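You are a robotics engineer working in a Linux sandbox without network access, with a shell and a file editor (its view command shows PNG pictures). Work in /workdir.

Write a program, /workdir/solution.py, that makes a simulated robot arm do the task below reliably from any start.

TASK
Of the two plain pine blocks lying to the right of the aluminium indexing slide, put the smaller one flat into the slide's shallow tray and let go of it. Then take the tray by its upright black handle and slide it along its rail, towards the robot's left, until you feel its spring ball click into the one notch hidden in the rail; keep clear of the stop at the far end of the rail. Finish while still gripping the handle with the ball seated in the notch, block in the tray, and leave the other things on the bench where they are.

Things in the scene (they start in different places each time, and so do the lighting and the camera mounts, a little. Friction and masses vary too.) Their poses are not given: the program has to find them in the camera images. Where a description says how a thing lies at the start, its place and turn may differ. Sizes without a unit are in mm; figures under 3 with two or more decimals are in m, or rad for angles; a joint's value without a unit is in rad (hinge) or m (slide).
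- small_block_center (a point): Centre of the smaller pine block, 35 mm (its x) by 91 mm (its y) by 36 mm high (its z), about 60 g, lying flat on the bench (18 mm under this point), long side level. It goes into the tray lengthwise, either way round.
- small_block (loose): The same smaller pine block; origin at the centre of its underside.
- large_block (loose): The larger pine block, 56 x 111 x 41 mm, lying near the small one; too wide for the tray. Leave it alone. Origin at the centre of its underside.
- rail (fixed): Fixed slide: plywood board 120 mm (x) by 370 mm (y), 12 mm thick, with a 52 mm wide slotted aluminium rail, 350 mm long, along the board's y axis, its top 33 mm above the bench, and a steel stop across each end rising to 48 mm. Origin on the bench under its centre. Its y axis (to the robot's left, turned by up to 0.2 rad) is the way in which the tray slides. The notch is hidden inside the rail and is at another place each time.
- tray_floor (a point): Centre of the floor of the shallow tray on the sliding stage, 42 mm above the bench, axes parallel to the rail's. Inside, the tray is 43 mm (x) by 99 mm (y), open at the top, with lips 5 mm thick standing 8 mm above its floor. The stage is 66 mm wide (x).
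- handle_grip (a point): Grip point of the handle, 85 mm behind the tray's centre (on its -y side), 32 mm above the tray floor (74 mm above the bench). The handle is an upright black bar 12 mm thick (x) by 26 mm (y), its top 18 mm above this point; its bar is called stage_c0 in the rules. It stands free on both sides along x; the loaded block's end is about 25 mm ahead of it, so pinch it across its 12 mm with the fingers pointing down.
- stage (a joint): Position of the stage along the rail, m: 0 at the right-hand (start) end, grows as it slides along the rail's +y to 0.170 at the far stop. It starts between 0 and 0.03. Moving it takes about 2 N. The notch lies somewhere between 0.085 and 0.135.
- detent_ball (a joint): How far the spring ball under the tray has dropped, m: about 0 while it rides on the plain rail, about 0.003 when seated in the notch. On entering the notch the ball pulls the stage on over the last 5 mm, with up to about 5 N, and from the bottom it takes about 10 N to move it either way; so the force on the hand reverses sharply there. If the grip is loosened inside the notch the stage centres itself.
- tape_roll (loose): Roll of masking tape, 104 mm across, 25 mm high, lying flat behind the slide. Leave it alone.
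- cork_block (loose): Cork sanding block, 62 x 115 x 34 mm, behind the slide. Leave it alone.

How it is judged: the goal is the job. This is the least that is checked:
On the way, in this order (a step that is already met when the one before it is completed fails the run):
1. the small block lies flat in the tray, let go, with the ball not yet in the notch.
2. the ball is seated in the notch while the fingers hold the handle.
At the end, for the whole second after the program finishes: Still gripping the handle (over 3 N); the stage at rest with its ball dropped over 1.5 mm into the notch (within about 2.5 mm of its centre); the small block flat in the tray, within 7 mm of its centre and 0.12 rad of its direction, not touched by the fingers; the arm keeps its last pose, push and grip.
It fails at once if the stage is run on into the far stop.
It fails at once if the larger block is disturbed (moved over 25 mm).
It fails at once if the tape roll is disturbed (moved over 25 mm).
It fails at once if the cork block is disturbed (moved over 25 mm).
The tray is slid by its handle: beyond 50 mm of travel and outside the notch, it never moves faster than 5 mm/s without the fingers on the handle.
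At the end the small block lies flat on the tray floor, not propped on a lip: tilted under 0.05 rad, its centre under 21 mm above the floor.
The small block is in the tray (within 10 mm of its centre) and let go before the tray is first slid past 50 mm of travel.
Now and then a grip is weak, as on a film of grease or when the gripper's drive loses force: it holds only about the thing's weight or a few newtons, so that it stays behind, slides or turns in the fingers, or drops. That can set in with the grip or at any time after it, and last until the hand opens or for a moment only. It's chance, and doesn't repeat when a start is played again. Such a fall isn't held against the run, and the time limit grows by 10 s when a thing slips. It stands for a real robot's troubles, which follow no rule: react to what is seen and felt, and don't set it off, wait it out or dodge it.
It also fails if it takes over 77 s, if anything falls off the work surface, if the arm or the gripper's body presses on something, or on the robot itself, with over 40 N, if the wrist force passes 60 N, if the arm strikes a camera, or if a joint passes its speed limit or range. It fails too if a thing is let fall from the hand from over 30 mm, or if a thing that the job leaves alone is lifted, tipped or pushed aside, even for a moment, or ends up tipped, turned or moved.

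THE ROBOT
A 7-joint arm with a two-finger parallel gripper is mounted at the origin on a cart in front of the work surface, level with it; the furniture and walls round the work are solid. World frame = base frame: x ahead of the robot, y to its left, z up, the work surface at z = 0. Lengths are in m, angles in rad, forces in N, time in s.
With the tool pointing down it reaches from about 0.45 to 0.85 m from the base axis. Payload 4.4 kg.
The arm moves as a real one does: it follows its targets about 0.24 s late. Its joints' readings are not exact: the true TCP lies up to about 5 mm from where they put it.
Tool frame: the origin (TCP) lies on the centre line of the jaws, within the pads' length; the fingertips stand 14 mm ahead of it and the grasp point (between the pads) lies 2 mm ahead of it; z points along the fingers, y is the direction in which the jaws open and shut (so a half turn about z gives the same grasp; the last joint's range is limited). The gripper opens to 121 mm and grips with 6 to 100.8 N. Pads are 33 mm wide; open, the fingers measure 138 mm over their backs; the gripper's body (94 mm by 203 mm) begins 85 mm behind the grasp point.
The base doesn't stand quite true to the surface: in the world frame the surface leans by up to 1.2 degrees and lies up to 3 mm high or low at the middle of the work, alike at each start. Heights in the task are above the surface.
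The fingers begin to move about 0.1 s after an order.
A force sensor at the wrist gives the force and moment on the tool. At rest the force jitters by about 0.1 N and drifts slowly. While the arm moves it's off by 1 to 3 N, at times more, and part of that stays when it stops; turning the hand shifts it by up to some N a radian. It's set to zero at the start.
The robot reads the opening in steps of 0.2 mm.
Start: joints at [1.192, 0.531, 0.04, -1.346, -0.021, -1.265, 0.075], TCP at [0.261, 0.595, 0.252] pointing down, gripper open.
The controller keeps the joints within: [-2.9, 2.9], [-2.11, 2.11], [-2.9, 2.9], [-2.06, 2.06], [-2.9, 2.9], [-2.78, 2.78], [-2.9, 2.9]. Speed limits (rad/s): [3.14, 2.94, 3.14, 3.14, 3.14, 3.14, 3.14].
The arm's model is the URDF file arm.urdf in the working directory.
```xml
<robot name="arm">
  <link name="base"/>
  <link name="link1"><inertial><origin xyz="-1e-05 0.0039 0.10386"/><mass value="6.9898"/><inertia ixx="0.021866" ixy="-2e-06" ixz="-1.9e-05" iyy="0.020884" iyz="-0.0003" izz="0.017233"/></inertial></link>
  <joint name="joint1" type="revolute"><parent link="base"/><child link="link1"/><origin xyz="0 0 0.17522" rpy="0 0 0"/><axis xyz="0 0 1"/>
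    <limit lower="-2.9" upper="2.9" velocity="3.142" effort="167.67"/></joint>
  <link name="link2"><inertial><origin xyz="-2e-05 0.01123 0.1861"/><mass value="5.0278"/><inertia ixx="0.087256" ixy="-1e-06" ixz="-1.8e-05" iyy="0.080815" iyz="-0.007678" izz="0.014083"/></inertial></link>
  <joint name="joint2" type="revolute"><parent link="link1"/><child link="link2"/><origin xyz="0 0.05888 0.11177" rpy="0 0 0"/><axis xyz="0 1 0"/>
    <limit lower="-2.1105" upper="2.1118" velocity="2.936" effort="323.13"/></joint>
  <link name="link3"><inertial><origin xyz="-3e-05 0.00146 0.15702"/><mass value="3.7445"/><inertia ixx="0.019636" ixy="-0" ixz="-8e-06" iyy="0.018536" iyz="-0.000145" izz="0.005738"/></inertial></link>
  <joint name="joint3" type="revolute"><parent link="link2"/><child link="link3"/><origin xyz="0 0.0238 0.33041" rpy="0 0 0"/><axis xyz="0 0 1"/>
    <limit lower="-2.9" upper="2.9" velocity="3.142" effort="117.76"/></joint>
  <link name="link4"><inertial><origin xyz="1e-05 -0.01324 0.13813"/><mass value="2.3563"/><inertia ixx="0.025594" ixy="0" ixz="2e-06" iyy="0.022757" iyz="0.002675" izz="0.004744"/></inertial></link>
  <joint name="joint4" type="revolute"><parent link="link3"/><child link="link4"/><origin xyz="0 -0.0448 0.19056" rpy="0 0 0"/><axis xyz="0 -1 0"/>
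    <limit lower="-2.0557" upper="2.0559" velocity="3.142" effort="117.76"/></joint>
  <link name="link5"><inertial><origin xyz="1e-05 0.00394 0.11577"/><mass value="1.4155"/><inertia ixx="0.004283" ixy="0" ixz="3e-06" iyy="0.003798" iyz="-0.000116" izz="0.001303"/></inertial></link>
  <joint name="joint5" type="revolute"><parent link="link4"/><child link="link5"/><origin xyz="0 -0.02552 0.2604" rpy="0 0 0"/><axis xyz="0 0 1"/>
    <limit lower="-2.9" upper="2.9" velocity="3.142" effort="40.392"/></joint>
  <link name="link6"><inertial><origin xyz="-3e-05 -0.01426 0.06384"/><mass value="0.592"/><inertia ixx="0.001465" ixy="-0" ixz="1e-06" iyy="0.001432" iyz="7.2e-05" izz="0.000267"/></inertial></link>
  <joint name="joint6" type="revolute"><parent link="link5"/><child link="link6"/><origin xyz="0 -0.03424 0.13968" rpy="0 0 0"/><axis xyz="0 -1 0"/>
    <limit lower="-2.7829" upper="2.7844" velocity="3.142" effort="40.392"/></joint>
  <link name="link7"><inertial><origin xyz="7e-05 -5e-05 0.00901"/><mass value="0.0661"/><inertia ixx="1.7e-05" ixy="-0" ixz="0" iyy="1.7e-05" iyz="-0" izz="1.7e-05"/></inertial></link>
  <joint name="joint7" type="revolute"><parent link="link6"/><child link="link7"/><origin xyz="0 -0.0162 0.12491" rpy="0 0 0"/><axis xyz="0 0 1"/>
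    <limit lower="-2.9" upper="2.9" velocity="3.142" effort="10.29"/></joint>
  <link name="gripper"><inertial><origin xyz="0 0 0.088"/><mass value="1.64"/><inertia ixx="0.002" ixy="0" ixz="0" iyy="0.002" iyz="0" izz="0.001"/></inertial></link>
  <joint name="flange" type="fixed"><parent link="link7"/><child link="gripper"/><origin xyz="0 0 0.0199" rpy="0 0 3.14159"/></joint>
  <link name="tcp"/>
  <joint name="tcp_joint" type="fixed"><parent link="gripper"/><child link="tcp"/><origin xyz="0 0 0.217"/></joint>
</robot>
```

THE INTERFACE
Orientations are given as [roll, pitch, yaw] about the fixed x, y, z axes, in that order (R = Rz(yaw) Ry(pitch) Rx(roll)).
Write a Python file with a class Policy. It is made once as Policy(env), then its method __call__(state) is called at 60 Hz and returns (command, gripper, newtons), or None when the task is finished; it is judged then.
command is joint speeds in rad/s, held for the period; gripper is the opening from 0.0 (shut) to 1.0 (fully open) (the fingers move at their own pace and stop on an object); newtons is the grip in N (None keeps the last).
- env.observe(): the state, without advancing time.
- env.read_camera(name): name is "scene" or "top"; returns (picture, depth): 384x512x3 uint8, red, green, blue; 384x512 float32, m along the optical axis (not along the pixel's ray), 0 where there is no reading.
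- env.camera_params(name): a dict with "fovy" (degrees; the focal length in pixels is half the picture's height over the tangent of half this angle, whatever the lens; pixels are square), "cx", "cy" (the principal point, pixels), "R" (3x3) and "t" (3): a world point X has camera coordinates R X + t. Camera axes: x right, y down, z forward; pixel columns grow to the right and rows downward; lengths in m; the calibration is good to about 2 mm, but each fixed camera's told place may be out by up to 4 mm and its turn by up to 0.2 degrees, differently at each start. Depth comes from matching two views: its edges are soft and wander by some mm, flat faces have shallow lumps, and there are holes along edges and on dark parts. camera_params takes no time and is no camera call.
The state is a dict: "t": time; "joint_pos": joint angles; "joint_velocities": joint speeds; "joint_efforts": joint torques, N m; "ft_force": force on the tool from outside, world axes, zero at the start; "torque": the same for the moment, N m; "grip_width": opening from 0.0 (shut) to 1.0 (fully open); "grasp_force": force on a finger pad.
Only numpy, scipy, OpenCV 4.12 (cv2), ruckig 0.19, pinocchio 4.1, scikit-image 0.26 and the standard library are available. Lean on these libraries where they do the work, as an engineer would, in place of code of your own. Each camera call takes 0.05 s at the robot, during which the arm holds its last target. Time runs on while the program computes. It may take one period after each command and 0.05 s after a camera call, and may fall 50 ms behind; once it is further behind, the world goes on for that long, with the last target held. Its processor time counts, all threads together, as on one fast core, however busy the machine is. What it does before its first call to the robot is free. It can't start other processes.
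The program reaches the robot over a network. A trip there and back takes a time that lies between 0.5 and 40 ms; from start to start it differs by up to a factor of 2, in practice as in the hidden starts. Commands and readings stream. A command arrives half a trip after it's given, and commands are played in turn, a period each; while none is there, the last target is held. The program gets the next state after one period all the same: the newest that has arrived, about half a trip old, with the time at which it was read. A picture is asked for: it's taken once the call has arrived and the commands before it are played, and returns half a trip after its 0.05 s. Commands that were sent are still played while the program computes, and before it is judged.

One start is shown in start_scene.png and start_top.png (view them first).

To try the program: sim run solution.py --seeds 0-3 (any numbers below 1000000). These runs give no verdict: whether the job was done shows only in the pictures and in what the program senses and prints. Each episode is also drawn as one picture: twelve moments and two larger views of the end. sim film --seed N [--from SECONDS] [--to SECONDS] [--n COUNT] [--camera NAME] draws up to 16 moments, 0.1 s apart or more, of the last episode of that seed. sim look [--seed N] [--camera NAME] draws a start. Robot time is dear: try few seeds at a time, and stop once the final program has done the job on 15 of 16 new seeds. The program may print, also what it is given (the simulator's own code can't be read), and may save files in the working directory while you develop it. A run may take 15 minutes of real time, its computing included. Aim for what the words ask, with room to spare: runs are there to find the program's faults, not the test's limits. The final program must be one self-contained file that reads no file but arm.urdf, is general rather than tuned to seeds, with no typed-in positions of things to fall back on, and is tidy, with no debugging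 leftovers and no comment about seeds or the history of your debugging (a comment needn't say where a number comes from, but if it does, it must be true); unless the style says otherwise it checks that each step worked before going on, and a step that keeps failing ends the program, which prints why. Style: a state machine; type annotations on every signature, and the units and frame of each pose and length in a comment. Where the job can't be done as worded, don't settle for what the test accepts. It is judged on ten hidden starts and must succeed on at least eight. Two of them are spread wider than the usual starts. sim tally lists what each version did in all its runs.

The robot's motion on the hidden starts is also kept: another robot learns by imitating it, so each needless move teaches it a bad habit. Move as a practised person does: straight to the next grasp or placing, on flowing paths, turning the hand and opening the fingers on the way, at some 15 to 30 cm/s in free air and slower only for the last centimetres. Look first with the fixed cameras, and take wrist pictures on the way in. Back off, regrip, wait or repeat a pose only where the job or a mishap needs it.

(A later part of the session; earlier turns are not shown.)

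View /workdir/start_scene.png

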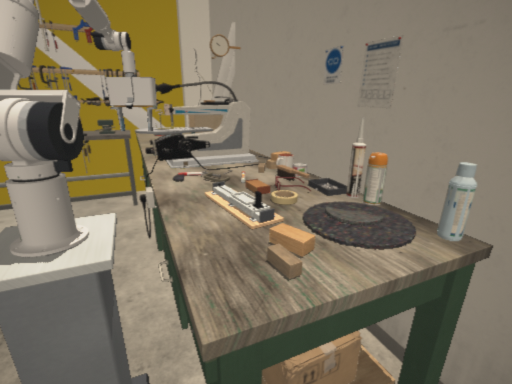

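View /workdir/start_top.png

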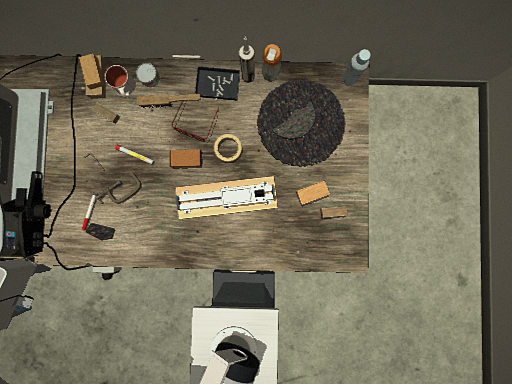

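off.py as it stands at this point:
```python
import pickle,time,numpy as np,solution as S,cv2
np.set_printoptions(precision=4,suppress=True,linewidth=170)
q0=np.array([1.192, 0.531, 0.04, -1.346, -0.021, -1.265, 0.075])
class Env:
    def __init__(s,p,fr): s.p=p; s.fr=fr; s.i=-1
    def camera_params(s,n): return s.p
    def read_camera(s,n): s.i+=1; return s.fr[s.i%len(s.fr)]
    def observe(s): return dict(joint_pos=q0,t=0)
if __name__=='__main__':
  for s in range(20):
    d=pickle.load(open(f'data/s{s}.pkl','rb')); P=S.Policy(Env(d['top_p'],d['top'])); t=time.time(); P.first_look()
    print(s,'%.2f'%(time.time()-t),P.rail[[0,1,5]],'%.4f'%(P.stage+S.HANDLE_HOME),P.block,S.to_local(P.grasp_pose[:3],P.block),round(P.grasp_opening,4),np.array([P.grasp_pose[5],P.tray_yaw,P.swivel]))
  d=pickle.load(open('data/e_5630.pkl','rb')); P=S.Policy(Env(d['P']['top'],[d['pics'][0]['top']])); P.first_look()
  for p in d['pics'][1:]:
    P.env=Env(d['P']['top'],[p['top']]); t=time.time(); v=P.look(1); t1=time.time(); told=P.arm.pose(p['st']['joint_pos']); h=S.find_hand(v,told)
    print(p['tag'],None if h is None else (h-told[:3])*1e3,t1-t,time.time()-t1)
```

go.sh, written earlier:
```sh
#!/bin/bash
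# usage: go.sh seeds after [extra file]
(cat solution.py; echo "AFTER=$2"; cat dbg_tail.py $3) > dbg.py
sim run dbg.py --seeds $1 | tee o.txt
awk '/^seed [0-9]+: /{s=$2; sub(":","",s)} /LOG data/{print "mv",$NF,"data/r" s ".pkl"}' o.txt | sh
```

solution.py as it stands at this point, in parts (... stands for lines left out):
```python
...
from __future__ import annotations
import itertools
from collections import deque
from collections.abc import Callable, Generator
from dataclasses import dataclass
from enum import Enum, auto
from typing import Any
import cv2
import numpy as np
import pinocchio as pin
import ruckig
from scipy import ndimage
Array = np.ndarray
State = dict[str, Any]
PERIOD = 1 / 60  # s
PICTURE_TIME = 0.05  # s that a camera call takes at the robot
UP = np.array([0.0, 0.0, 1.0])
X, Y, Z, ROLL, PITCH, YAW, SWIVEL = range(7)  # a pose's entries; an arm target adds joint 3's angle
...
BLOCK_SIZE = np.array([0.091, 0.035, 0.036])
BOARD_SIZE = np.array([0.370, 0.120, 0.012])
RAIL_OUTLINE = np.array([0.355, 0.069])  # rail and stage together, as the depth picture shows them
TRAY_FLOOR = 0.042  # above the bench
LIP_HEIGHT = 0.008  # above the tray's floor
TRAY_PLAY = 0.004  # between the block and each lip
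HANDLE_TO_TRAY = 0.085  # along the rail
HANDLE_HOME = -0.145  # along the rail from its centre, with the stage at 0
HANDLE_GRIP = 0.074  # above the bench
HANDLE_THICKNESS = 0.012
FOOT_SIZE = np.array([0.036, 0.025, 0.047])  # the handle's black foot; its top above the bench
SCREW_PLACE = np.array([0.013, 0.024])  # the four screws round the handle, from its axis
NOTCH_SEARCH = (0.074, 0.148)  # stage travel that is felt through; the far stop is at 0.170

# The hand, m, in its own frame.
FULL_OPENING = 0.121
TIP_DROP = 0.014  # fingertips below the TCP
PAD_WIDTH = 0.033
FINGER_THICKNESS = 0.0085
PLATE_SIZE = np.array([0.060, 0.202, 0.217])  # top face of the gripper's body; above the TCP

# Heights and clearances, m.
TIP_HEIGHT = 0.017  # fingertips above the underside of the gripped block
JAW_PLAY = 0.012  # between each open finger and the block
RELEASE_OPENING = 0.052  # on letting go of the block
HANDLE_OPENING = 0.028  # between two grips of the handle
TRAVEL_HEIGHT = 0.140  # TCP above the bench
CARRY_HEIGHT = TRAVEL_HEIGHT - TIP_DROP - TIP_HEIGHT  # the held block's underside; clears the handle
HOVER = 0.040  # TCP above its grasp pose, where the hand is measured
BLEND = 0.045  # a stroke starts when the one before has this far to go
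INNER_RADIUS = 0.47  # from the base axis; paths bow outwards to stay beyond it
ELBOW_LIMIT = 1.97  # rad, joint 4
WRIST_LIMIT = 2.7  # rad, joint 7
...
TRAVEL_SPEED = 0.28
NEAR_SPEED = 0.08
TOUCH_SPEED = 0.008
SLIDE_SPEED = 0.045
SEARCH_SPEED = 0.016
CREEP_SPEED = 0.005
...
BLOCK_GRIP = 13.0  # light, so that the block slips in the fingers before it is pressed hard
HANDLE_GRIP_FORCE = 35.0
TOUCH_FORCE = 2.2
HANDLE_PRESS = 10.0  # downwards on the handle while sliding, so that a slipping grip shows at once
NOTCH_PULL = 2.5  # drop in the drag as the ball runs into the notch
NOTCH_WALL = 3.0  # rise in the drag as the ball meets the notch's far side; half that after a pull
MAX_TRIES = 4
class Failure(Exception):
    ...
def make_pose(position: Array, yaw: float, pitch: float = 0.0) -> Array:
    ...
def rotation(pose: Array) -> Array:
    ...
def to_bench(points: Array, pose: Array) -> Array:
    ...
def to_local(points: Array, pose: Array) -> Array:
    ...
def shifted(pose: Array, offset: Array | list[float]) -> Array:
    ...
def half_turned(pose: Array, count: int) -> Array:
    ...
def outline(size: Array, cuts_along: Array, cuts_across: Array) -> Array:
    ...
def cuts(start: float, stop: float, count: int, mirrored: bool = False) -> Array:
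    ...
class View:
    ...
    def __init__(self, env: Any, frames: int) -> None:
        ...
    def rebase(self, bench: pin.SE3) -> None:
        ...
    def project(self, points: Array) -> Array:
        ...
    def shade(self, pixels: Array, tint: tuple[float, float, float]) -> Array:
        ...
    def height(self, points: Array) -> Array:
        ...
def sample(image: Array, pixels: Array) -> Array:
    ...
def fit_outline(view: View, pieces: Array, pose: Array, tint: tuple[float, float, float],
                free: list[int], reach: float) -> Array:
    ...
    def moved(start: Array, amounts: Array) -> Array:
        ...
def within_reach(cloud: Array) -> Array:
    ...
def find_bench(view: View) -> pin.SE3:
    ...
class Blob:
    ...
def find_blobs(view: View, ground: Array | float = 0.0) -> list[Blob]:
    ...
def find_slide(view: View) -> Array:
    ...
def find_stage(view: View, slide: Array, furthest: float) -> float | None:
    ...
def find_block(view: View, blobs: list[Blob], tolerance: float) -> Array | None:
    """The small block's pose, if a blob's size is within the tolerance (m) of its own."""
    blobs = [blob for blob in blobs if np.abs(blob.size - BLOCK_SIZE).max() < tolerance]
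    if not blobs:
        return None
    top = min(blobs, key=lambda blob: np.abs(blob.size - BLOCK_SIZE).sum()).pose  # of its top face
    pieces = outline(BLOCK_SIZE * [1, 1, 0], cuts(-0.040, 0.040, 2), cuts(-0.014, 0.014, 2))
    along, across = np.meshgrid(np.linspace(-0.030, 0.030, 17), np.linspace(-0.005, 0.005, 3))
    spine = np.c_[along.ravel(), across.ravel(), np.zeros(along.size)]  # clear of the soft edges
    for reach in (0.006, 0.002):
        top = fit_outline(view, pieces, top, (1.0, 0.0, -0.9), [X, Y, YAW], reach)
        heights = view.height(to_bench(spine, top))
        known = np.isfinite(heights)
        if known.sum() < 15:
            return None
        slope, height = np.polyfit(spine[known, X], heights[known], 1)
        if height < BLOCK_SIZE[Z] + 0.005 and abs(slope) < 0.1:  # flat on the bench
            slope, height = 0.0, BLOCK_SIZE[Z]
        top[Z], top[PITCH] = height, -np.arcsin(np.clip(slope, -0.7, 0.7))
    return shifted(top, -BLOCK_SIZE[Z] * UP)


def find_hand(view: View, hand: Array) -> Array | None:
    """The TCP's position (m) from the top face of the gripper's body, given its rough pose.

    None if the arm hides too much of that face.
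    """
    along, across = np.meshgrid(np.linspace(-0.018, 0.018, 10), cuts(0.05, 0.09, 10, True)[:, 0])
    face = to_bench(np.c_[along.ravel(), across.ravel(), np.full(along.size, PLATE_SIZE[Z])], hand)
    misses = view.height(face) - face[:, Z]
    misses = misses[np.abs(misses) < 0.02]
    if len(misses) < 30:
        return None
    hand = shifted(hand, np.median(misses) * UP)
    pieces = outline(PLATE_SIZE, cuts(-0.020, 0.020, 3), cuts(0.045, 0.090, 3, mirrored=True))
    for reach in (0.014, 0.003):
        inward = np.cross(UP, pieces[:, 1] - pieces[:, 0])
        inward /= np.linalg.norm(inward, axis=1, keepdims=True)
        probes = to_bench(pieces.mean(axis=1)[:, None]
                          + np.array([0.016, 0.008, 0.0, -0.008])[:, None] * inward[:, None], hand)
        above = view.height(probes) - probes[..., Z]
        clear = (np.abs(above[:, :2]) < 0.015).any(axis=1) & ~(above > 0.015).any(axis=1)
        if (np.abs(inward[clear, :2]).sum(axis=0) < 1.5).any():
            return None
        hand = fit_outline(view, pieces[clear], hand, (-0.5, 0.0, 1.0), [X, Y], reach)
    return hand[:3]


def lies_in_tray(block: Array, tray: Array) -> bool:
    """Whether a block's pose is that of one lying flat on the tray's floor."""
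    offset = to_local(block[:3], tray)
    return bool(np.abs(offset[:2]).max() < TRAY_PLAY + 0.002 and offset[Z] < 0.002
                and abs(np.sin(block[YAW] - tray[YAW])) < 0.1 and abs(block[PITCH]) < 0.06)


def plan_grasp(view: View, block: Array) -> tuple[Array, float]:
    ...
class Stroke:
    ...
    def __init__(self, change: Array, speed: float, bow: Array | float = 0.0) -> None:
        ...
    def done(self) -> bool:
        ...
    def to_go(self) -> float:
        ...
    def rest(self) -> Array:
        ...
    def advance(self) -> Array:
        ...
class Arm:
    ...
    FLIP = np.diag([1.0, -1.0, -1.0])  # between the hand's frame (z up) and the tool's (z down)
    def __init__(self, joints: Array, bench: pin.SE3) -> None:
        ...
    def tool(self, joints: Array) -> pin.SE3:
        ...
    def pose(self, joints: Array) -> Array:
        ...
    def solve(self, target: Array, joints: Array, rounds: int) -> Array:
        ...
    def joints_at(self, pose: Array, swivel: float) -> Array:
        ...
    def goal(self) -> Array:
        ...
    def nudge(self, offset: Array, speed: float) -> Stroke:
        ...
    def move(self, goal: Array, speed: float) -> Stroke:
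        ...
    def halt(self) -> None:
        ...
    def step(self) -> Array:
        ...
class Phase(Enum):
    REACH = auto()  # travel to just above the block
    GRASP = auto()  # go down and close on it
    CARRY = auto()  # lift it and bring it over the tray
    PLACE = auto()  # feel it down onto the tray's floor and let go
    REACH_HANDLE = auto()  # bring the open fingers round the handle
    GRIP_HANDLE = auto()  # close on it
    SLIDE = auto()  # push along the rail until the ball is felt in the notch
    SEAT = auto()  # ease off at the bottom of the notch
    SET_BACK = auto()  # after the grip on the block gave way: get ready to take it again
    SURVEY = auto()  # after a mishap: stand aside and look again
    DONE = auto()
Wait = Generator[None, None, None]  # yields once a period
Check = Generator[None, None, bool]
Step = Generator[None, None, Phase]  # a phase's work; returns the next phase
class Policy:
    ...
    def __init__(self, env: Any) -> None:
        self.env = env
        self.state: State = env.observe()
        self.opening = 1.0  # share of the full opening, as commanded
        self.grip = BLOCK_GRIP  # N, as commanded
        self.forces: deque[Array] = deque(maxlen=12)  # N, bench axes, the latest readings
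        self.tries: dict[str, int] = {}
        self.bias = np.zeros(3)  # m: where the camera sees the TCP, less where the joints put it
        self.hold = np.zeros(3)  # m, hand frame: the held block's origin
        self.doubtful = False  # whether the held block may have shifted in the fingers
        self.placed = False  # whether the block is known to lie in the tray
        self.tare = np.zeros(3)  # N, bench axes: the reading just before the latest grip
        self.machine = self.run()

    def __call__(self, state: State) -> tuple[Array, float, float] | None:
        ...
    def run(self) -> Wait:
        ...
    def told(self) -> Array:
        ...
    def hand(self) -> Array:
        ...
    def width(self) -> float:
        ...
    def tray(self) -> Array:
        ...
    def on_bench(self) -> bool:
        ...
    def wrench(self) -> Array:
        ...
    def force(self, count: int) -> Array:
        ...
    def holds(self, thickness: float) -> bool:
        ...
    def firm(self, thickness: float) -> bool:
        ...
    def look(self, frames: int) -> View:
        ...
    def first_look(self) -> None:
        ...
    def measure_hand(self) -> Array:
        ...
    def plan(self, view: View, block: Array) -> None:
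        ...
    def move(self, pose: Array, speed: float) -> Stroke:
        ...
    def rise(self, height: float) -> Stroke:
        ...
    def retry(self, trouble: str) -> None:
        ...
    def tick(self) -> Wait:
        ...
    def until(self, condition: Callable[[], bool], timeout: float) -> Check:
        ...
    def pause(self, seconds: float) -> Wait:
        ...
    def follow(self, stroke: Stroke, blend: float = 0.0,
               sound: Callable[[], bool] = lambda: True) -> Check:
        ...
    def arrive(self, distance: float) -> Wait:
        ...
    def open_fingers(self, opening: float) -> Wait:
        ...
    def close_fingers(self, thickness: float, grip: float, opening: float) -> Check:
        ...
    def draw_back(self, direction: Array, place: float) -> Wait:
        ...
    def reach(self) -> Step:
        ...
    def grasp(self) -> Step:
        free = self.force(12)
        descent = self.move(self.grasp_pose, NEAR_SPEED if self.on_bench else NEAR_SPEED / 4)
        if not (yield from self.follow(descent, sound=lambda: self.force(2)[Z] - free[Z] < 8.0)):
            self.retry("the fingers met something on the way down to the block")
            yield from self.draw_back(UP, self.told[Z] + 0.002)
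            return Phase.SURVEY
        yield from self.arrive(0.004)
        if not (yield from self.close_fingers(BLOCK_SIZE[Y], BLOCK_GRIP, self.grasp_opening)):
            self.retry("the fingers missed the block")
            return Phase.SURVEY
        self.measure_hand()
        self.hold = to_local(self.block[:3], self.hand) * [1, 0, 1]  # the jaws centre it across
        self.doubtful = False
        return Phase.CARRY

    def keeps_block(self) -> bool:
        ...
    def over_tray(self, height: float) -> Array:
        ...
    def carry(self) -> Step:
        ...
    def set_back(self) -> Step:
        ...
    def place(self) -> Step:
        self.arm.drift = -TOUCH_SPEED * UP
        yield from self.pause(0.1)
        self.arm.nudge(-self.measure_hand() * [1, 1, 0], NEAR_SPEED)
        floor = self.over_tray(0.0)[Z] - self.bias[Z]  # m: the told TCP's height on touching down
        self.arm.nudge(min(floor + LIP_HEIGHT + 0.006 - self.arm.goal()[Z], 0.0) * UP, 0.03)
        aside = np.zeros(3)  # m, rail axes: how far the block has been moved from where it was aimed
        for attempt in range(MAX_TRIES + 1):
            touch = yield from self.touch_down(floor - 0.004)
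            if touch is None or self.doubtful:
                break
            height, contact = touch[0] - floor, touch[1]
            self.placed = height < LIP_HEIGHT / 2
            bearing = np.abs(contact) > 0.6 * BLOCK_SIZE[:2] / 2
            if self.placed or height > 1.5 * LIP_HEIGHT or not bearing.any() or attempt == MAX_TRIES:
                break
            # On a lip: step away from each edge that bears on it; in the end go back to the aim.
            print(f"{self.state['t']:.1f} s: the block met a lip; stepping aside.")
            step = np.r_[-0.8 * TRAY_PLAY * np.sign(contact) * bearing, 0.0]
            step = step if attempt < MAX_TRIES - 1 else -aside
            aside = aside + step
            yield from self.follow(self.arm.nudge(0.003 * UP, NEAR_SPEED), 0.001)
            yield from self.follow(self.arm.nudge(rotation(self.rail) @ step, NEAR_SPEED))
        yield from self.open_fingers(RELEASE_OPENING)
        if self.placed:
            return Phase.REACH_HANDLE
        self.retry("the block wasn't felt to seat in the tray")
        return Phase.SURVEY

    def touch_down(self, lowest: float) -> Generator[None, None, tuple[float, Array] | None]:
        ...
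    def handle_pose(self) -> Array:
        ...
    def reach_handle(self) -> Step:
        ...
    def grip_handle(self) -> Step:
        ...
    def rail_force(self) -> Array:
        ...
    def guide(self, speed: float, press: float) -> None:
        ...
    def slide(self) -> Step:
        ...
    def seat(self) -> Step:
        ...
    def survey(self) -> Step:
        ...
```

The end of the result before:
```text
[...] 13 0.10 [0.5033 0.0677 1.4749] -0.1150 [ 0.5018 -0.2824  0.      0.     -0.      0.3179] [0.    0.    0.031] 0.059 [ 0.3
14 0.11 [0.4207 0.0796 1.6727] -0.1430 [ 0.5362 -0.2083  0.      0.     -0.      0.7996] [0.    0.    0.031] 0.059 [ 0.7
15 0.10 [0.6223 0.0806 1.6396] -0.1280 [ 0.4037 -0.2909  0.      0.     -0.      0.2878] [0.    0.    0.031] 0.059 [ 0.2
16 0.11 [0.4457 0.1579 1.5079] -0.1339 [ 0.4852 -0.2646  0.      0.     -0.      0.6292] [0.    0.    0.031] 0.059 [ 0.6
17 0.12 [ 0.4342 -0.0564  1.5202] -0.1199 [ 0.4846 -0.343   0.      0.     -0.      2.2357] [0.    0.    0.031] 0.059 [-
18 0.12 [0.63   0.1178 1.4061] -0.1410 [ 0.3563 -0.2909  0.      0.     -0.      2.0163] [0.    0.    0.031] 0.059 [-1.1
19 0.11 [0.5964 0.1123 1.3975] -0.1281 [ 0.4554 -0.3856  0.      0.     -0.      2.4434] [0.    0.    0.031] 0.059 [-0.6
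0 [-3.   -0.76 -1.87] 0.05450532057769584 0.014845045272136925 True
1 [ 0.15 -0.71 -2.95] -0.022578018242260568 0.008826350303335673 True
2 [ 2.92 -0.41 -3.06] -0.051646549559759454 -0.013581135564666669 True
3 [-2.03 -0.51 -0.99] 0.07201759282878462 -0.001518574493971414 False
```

```bash
cd /workdir; cat > v2.py <<'E'
import pickle,numpy as np,cv2,solution as S,pinocchio as pin,sys
from off import Env
def draw(v,Es,c,half=(26,14),k=14):
    u=np.round(v.project(np.array(c))).astype(int); x0,y0=u-half
    im=cv2.resize(np.clip(v.picture,0,255).astype(np.uint8)[y0:y0+2*half[1],x0:x0+2*half[0]],None,fx=k,fy=k,interpolation=cv2.INTER_NEAREST)
    for E,col in Es:
        for e in v.project(E):
            p=((e-(x0,y0)+.5)*k-.5).round().astype(int); cv2.line(im,tuple(map(int,p[0])),tuple(map(int,p[1])),col,1,cv2.LINE_AA)
    return im[...,::-1]
def box(sz,p): sz=np.array(sz); return S.to_bench(S.outline(sz,[(-sz[0]/2,sz[0]/2)],[(-sz[1]/2,sz[1]/2)]),p)
def st(P): return [(box([.099,.043,.008],P.tray),(255,0,0)),(box(S.FOOT_SIZE,S.shifted(P.tray,[-.085,0,-.042])),(0,255,0))]
rows=[]
for s in sys.argv[1:]:
    d=pickle.load(open(f'data/r{s}.pkl','rb')); P=S.Policy(Env(d['p'],[x[1] for x in d['pics'][:2]])); P.first_look(); v0=P.look(2)
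    a=draw(v0,st(P),S.to_bench([-.025,0,0],P.tray)); c=draw(v0,[(box(S.BLOCK_SIZE,P.block),(0,0,255))],P.block[:3]+[0,0,.036],(14,14))
    P.env=Env(d['p'],[x[1] for x in d['pics'][-3:]]); v=P.look(3); P.stage=S.find_stage(v,P.rail,.17); b=S.find_block(v,S.find_blobs(v,P.ground),.025)
    rows.append(np.hstack([c,a,draw(v,st(P)+[(box(S.BLOCK_SIZE,b),(0,0,255))],S.to_bench([-.025,0,0],P.tray))]))
cv2.imwrite('pics/c.png',np.vstack(rows))
E
python3 v2.py 0 1 2 3
```

View /workdir/pics/c.png

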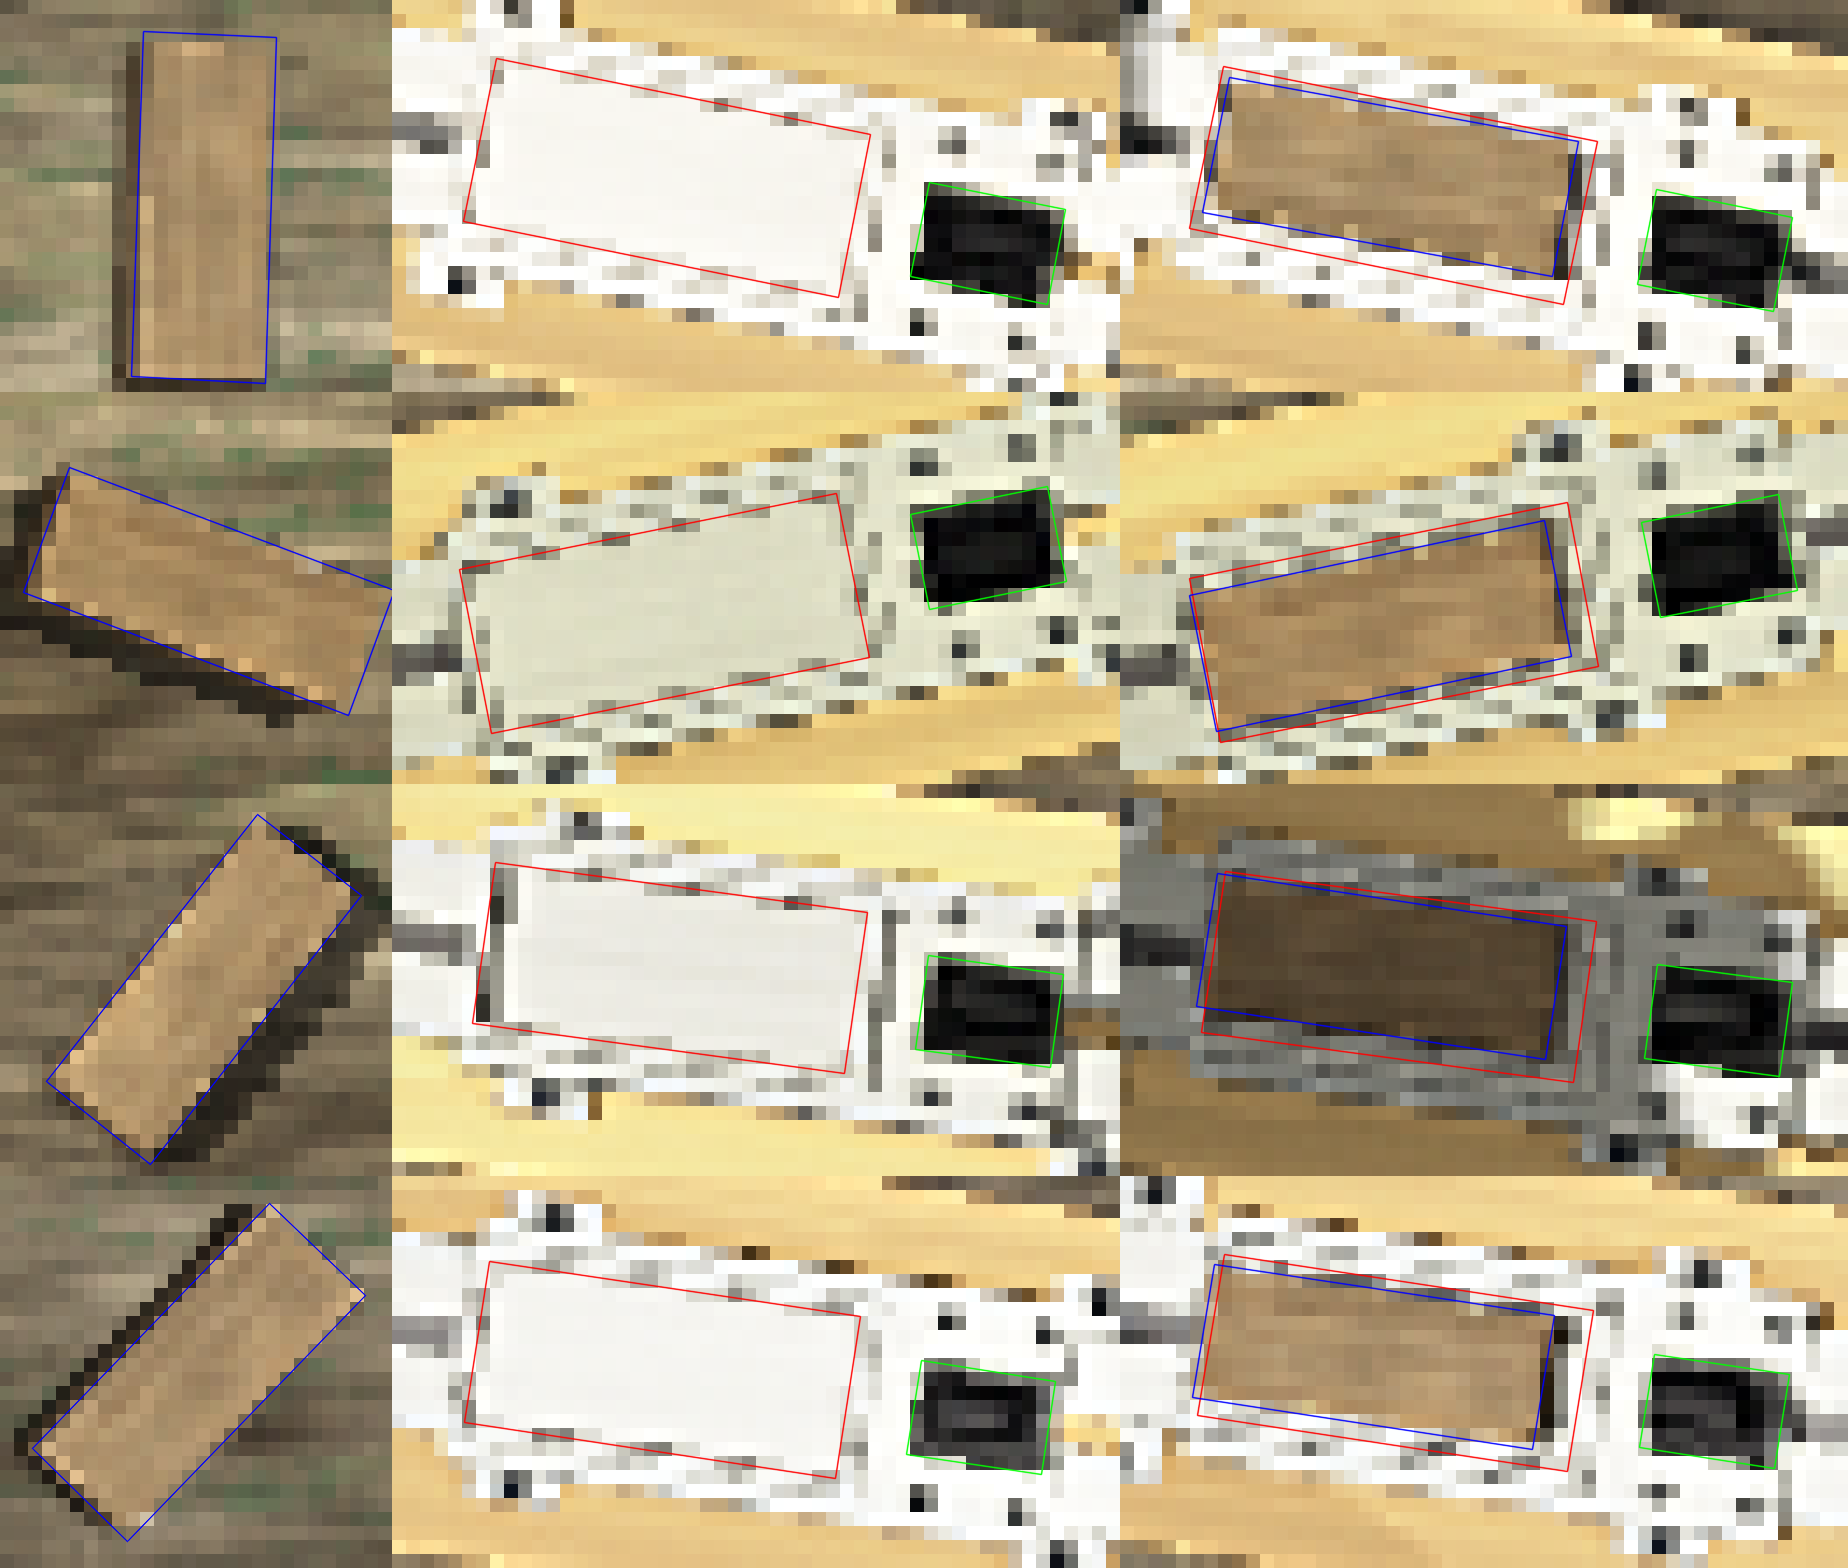

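```bash
cd /workdir; cat > ed.py <<'E'
s=open('solution.py').read()
def rep(a,b):
    global s
    assert s.count(a)==1,(s.count(a),a); s=s.replace(a,b)
rep('''        slope, height = np.polyfit(spine[known, X], heights[known], 1)
        if height < BLOCK_SIZE[Z] + 0.005 and abs(slope) < 0.1:  # flat on the bench
            slope, height = 0.0, BLOCK_SIZE[Z]
''','''        slope, height = np.polyfit(spine[known, X], heights[known] + DEPTH_SAG, 1)
        if height < BLOCK_SIZE[Z] + 0.006 and abs(slope) < 0.15:  # flat on the bench
            slope, height = 0.0, BLOCK_SIZE[Z]
        elif abs(slope) < 0.08:  # no more than the depth picture's lumps
            slope = 0.0
''')
rep("and abs(block[PITCH]) < 0.06)","and abs(block[PITCH]) < 0.12)")
rep("\n# The hand, m,","DEPTH_SAG = 0.002  # the depth picture's soft edges show the block's narrow top this much too low\n\n# The hand, m,")
rep("""        self.doubtful = False
        return Phase.CARRY""","""        self.doubtful = not self.on_bench
        return Phase.CARRY""")
rep("whether the held block may have shifted in the fingers","whether the held block may sit otherwise than that")
open('solution.py','w').write(s)
E
python3 ed.py
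cat > inj_lip.py <<'E'
_Q=Policy
class Policy(_Q):
    def place(s):
        k=int(round(s.rail[0]*100)); off={51:(6.5,0),58:(-6.5,0),50:(0,6),46:(5.5,-6)}[k]; print('INJECT',off)
        if not s.tries: s.arm.nudge(rotation(s.rail)@np.r_[off,0]*1e-3,.08)
        return (yield from super().place())
E
./go.sh 4-7 1 inj_lip.py
```

```text
seed 4: ran (22.4 s, 0.13 s of it while the program computed)
  peaks (forces smoothed over 0.04 s; joint_speed as a share of its limit): {'wrist_N': 15.87, 'joint_speed': 0.26}
  printed:
    [0.0 reach] bias [-1.59  2.69 -2.02] 
    [4.0 grasp] bias [-1.59  2.69 -0.29] 
    [5.3 carry] [5.5 set_back] 5.5 s: the grip on the block gave way; trying again.
    [6.5 grasp] bias [-1.99  2.94 -1.18] 
    [6.9 carry] [9.3 place] INJECT (6.5, 0)
    bias [-1.99  2.94 -1.01] 
    hold [  0.09  -0.   -30.48] touch ('0.4', array([-14.89,  -1.31]))
    [11.8 reach_handle] [12.9 grip_handle] [13.3 slide] [17.3 seat] Done: the block is in the tray and the ball is in the notch at 0.113 m.
    t=18.3 end force [ 0.28 -1.54  4.62] gf 35.0
    AFTER stage 0.1140 vs 0.1135 (array([-1.2 ,  0.76,  1.22]), array([ 0., -0.]), True)
    LOG data/r_1799214326_1731.pkl
seed 5: ran (22.24 s, 0.13 s of it while the program computed)
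  peaks (forces smoothed over 0.04 s; joint_speed as a share of its limit): {'wrist_N': 11.07, 'joint_speed': 0.25}
  printed:
    [0.0 reach] bias [  2.51  -0.27 -12.  ] 
    [4.0 grasp] bias [  2.51  -0.27 -12.46] 
    [5.3 carry] [7.5 place] INJECT (-6.5, 0)
    bias [  1.45   3.12 -10.66] 
    hold [ -0.29   0.   -31.61] touch ('9.5', array([-44.55,  12.25]))
    8.6 s: the block met a lip; stepping aside.
    hold [ -0.29   0.   -31.61] touch ('8.7', array([-44.76,  -8.83]))
    10.0 s: the block met a lip; stepping aside.
    hold [ -0.29   0.   -31.61] touch ('2.5', array([30.42, 13.78]))
    [12.2 reach_handle] [13.3 grip_handle] [13.8 slide] [17.2 seat] Done: the block is in the tray and the ball is in the notch at 0.103 m.
    t=18.2 end force [ 0.11 -0.87  5.62] gf 35.1
    AFTER stage 0.1041 vs 0.1030 (array([-1.55, -3.53,  1.57]), array([ 0., -0.]), True)
    LOG data/r_1799214326_1735.pkl
seed 6: ran (22.62 s, 0.06 s of it while the program computed)
  peaks (forces smoothed over 0.04 s; joint_speed as a share of its limit): {'wrist_N': 19.49, 'joint_speed': 0.22}
  printed:
    [0.0 reach] bias [ 3.33 -1.16 -1.94] 
    [4.4 grasp] bias [ 2.88 -1.07 -0.65] 
    [5.7 carry] [8.0 place] INJECT (0, 6)
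    bias [2.01 0.37 1.  ] 
    hold [  0.18  -0.   -33.44] touch ('9.8', array([-0.96, 18.63]))
    9.2 s: the block met a lip; stepping aside.
    hold [  0.18  -0.   -33.44] touch ('1.9', array([-0.61, -0.61]))
    [11.6 reach_handle] [12.7 grip_handle] [13.1 slide] [17.7 seat] Done: the block is in the tray and the ball is in the notch at 0.117 m.
    t=18.6 end force [-0.47 -4.92  0.69] gf 35.1
    AFTER stage 0.1171 vs 0.1172 (array([-0.85,  1.91,  0.46]), array([ 0., -0.]), True)
    LOG data/r_1799214326_1732.pkl
seed 7: ran (34.28 s, 0.13 s of it while the program computed)
  peaks (forces smoothed over 0.04 s; joint_speed as a share of its limit): {'wrist_N': 22.58, 'joint_speed': 0.24}
  printed:
    [0.0 reach] bias [ 2.53 -1.54 -6.21] 
    [4.6 grasp] bias [ 2.63 -1.08 -4.78] 
    [5.9 carry] [8.9 place] INJECT (5.5, -6)
    bias [ 0.61  1.96 -3.8 ] 
    hold [ -0.29   0.   -33.47] touch ('7.7', array([-3.23, -5.5 ]))
    10.6 s: the block wasn't felt to seat in the tray; trying again.
    [10.6 survey] [12.3 reach] bias [ 0.43  0.1  -2.62] 
    [13.6 grasp] bias [ 1.11  2.38 -3.66] 
    [16.2 carry] [17.0 place] INJECT (5.5, -6)
    bias [ 1.11  2.38 -3.27] 
    hold [ -2.41   0.   -30.59] touch ('2.0', array([-4.87, 15.45]))
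    19.3 s: the block wasn't felt to seat in the tray; trying again.
    [19.3 survey] [22.6 reach_handle] [23.6 grip_handle] [24.0 slide] [29.2 seat] Done: the block is in the tray and the ball is in the notch at 0.128 m.
    t=30.2 end force [-0.84 -4.02 -3.88] gf 35.1
    AFTER stage 0.1290 vs 0.1279 (array([-3.16, -1.17, -0.02]), array([0.  , 0.09]), True)
    LOG data/r_1799214345_1733.pkl
seed 4 drawn, picture: /workdir/pics/film_30_4.png
seed 5 drawn, picture: /workdir/pics/film_30_5.png
seed 6 drawn, picture: /workdir/pics/film_30_6.png
seed 7 drawn, picture: /workdir/pics/film_30_7.png
4 run
```

```bash
cd /workdir; cat > ed.py <<'E'
s=open('solution.py').read()
def rep(a,b):
    global s
    assert s.count(a)==1,(s.count(a),a); s=s.replace(a,b)
rep('''        self.arm.nudge(-self.measure_hand() * [1, 1, 0], NEAR_SPEED)
        floor = self.over_tray(0.0)[Z] - self.bias[Z]  # m: the told TCP's height on touching down
''','''        floor = self.over_tray(0.0)[Z] - self.bias[Z]  # m: the told TCP's height on touching down
        self.arm.nudge(-self.measure_hand() * [1, 1, 0], NEAR_SPEED)
''')
rep("np.abs(misses) < 0.02]","np.abs(misses) < 0.028]")
open('solution.py','w').write(s)
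E
python3 ed.py
cat > inj_drop.py <<'E'
_Q=Policy
class Policy(_Q):
    drop=None; slip=None
    def __call__(s,st):
        st=dict(st)
        if s.slip=='on': st['grasp_force']=35.; st['grip_width']=.012/.121
        r=super().__call__(st)
        if r is None: return r
        k=int(round(s.rail[0]*1000)); dist,at={417:(.30,.04),475:(.11,.095),517:(.05,0.),582:(.004,.075),581:(.004,.075)}[k]
        v,g,n=r
        if s.drop is None and s.ph=='carry' and np.linalg.norm((s.hand-s.tray)[:2])<dist: s.drop=st['t']; print('DROP',s.hand[:3]*1e3)
        if s.drop and st['t']-s.drop<.12: g=.36
        if s.slip is None and s.ph=='slide' and s.stage>at: s.slip='on'; print('SLIP at %.2f %.4f'%(st['t'],s.stage))
        if s.slip=='on':
            if g>0: s.slip='off'; print('opened at %.2f %.4f'%(st['t'],s.stage))
            else: g=.018/.121
        return v,g,n
E
./go.sh 8-11 1 inj_drop.py
```

```text
seed 8: ran (30.34 s, 0.15 s of it while the program computed)
  peaks (forces smoothed over 0.04 s; joint_speed as a share of its limit): {'wrist_N': 24.56, 'joint_speed': 0.47}
  printed:
    [0.0 reach] bias [0. 0. 0.] NONE
    [4.7 grasp] bias [0. 0. 0.] NONE
    [6.0 carry] DROP [ 501.43 -266.13  142.75]
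    [7.8 set_back] 7.8 s: the grip on the block gave way; trying again.
    [8.0 survey] [9.9 reach] bias [0.92 1.05 3.78] 
    [12.4 grasp] bias [0.62 0.69 2.45] 
    [13.7 carry] [15.8 place] bias [0.62 0.69 2.72] 
    hold [ -0.21   0.   -30.53] touch ('-0.5', array([-0.29,  6.66]))
    [18.4 reach_handle] [19.5 grip_handle] [19.9 slide] SLIP at 21.09 0.0404
    21.3 s: the grip on the handle gave way; trying again.
    opened at 21.77 0.0464
    [22.0 grip_handle] [22.2 slide] [25.3 seat] Done: the block is in the tray and the ball is in the notch at 0.104 m.
    t=26.3 end force [-0.83 -2.35 -1.62] gf 35.0
    AFTER stage 0.1048 vs 0.1040 (array([-0.53, -0.92,  1.9 ]), array([ 0., -0.]), True)
    LOG data/r_1799214422_1827.pkl
seed 9: ran (33.99 s, 0.14 s of it while the program computed)
  peaks (forces smoothed over 0.04 s; joint_speed as a share of its limit): {'wrist_N': 19.09, 'joint_speed': 0.27}
  printed:
    [0.0 reach] bias [7.25 3.12 0.4 ] 
    [4.1 grasp] bias [7.23 3.96 1.83] 
    [5.5 carry] DROP [506.19   8.07 142.56]
    [7.7 set_back] 7.7 s: the grip on the block gave way; trying again.
    [8.0 survey] [9.5 reach] bias [5.76 3.87 1.07] 
    [10.8 grasp] bias [6.2  3.72 0.3 ] 
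    [13.4 carry] [14.7 place] bias [6.2  3.72 0.8 ] 
    hold [ -0.09   0.   -30.88] touch ('5.8', array([9.46, 9.19]))
    16.5 s: the block wasn't felt to seat in the tray; trying again.
    [16.5 survey] [19.8 reach_handle] [20.8 grip_handle] [21.2 slide] SLIP at 24.02 0.0951
    24.2 s: the grip on the handle gave way; trying again.
    opened at 24.63 0.0976
    [24.8 grip_handle] [25.1 slide] [28.9 seat] Done: the block is in the tray and the ball is in the notch at 0.130 m.
    t=29.9 end force [ 0.85 -1.25  4.66] gf 35.0
    AFTER stage 0.1310 vs 0.1303 (array([-6.06,  0.41,  3.23]), array([0.  , 0.08]), False)
    LOG data/r_1799214430_1828.pkl
seed 10: ran (23.96 s)
  peaks (forces smoothed over 0.04 s; joint_speed as a share of its limit): {'wrist_N': 14.38, 'joint_speed': 0.24}
  printed:
    [0.0 reach] bias [ 2.32  0.28 -9.82] 
    [4.5 grasp] bias [  2.33   0.28 -11.32] 
    [5.8 carry] [6.0 set_back] 6.0 s: the grip on the block gave way; trying again.
    [6.8 grasp] bias [  2.32   0.28 -10.31] 
    [7.2 carry] DROP [ 526.25 -145.3   142.07]
    [9.3 set_back] 9.3 s: the grip on the block gave way; trying again.
    [9.6 survey] [12.8 reach_handle] [13.7 grip_handle] [14.2 slide] SLIP at 14.20 0.0050
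    14.5 s: the grip on the handle gave way; trying again.
    opened at 14.88 0.0050
    [15.1 grip_handle] [15.4 slide] [19.0 seat] Done: the block is in the tray and the ball is in the notch at 0.098 m.
    t=19.9 end force [-0.93 -3.05 -0.08] gf 35.0
    AFTER stage 0.0980 vs 0.0981 (array([-0.07, -1.42,  2.17]), array([ 0., -0.]), False)
    LOG data/r_1799214408_1831.pkl
seed 11: ran (25.48 s, 0.12 s of it while the program computed)
  peaks (forces smoothed over 0.04 s; joint_speed as a share of its limit): {'wrist_N': 13.65, 'joint_speed': 0.31}
  printed:
    [0.0 reach] bias [-2.51  1.87  2.91] 
    [4.5 grasp] bias [-2.31  1.45  3.  ] 
    [5.8 carry] [8.4 place] bias [-3.77  1.25  1.53] 
    hold [ -0.86  -0.   -32.17] touch ('0.3', array([-8.33,  8.23]))
    [10.9 reach_handle] [12.1 grip_handle] [12.5 slide] SLIP at 14.32 0.0753
    14.5 s: the grip on the handle gave way; trying again.
    opened at 14.92 0.0775
    [15.1 grip_handle] [15.4 slide] [20.5 seat] Done: the block is in the tray and the ball is in the notch at 0.132 m.
    t=21.4 end force [-0.05 -0.68  5.72] gf 35.0
    AFTER stage 0.1310 vs 0.1315 (array([ 0.57,  0.16, -0.97]), array([ 0., -0.]), True)
    LOG data/r_1799214410_1829.pkl
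seed 8 drawn, picture: /workdir/pics/film_34_8.png
seed 9 drawn, picture: /workdir/pics/film_34_9.png
seed 10 drawn, picture: /workdir/pics/film_34_10.png
seed 11 drawn, picture: /workdir/pics/film_34_11.png
4 run
```

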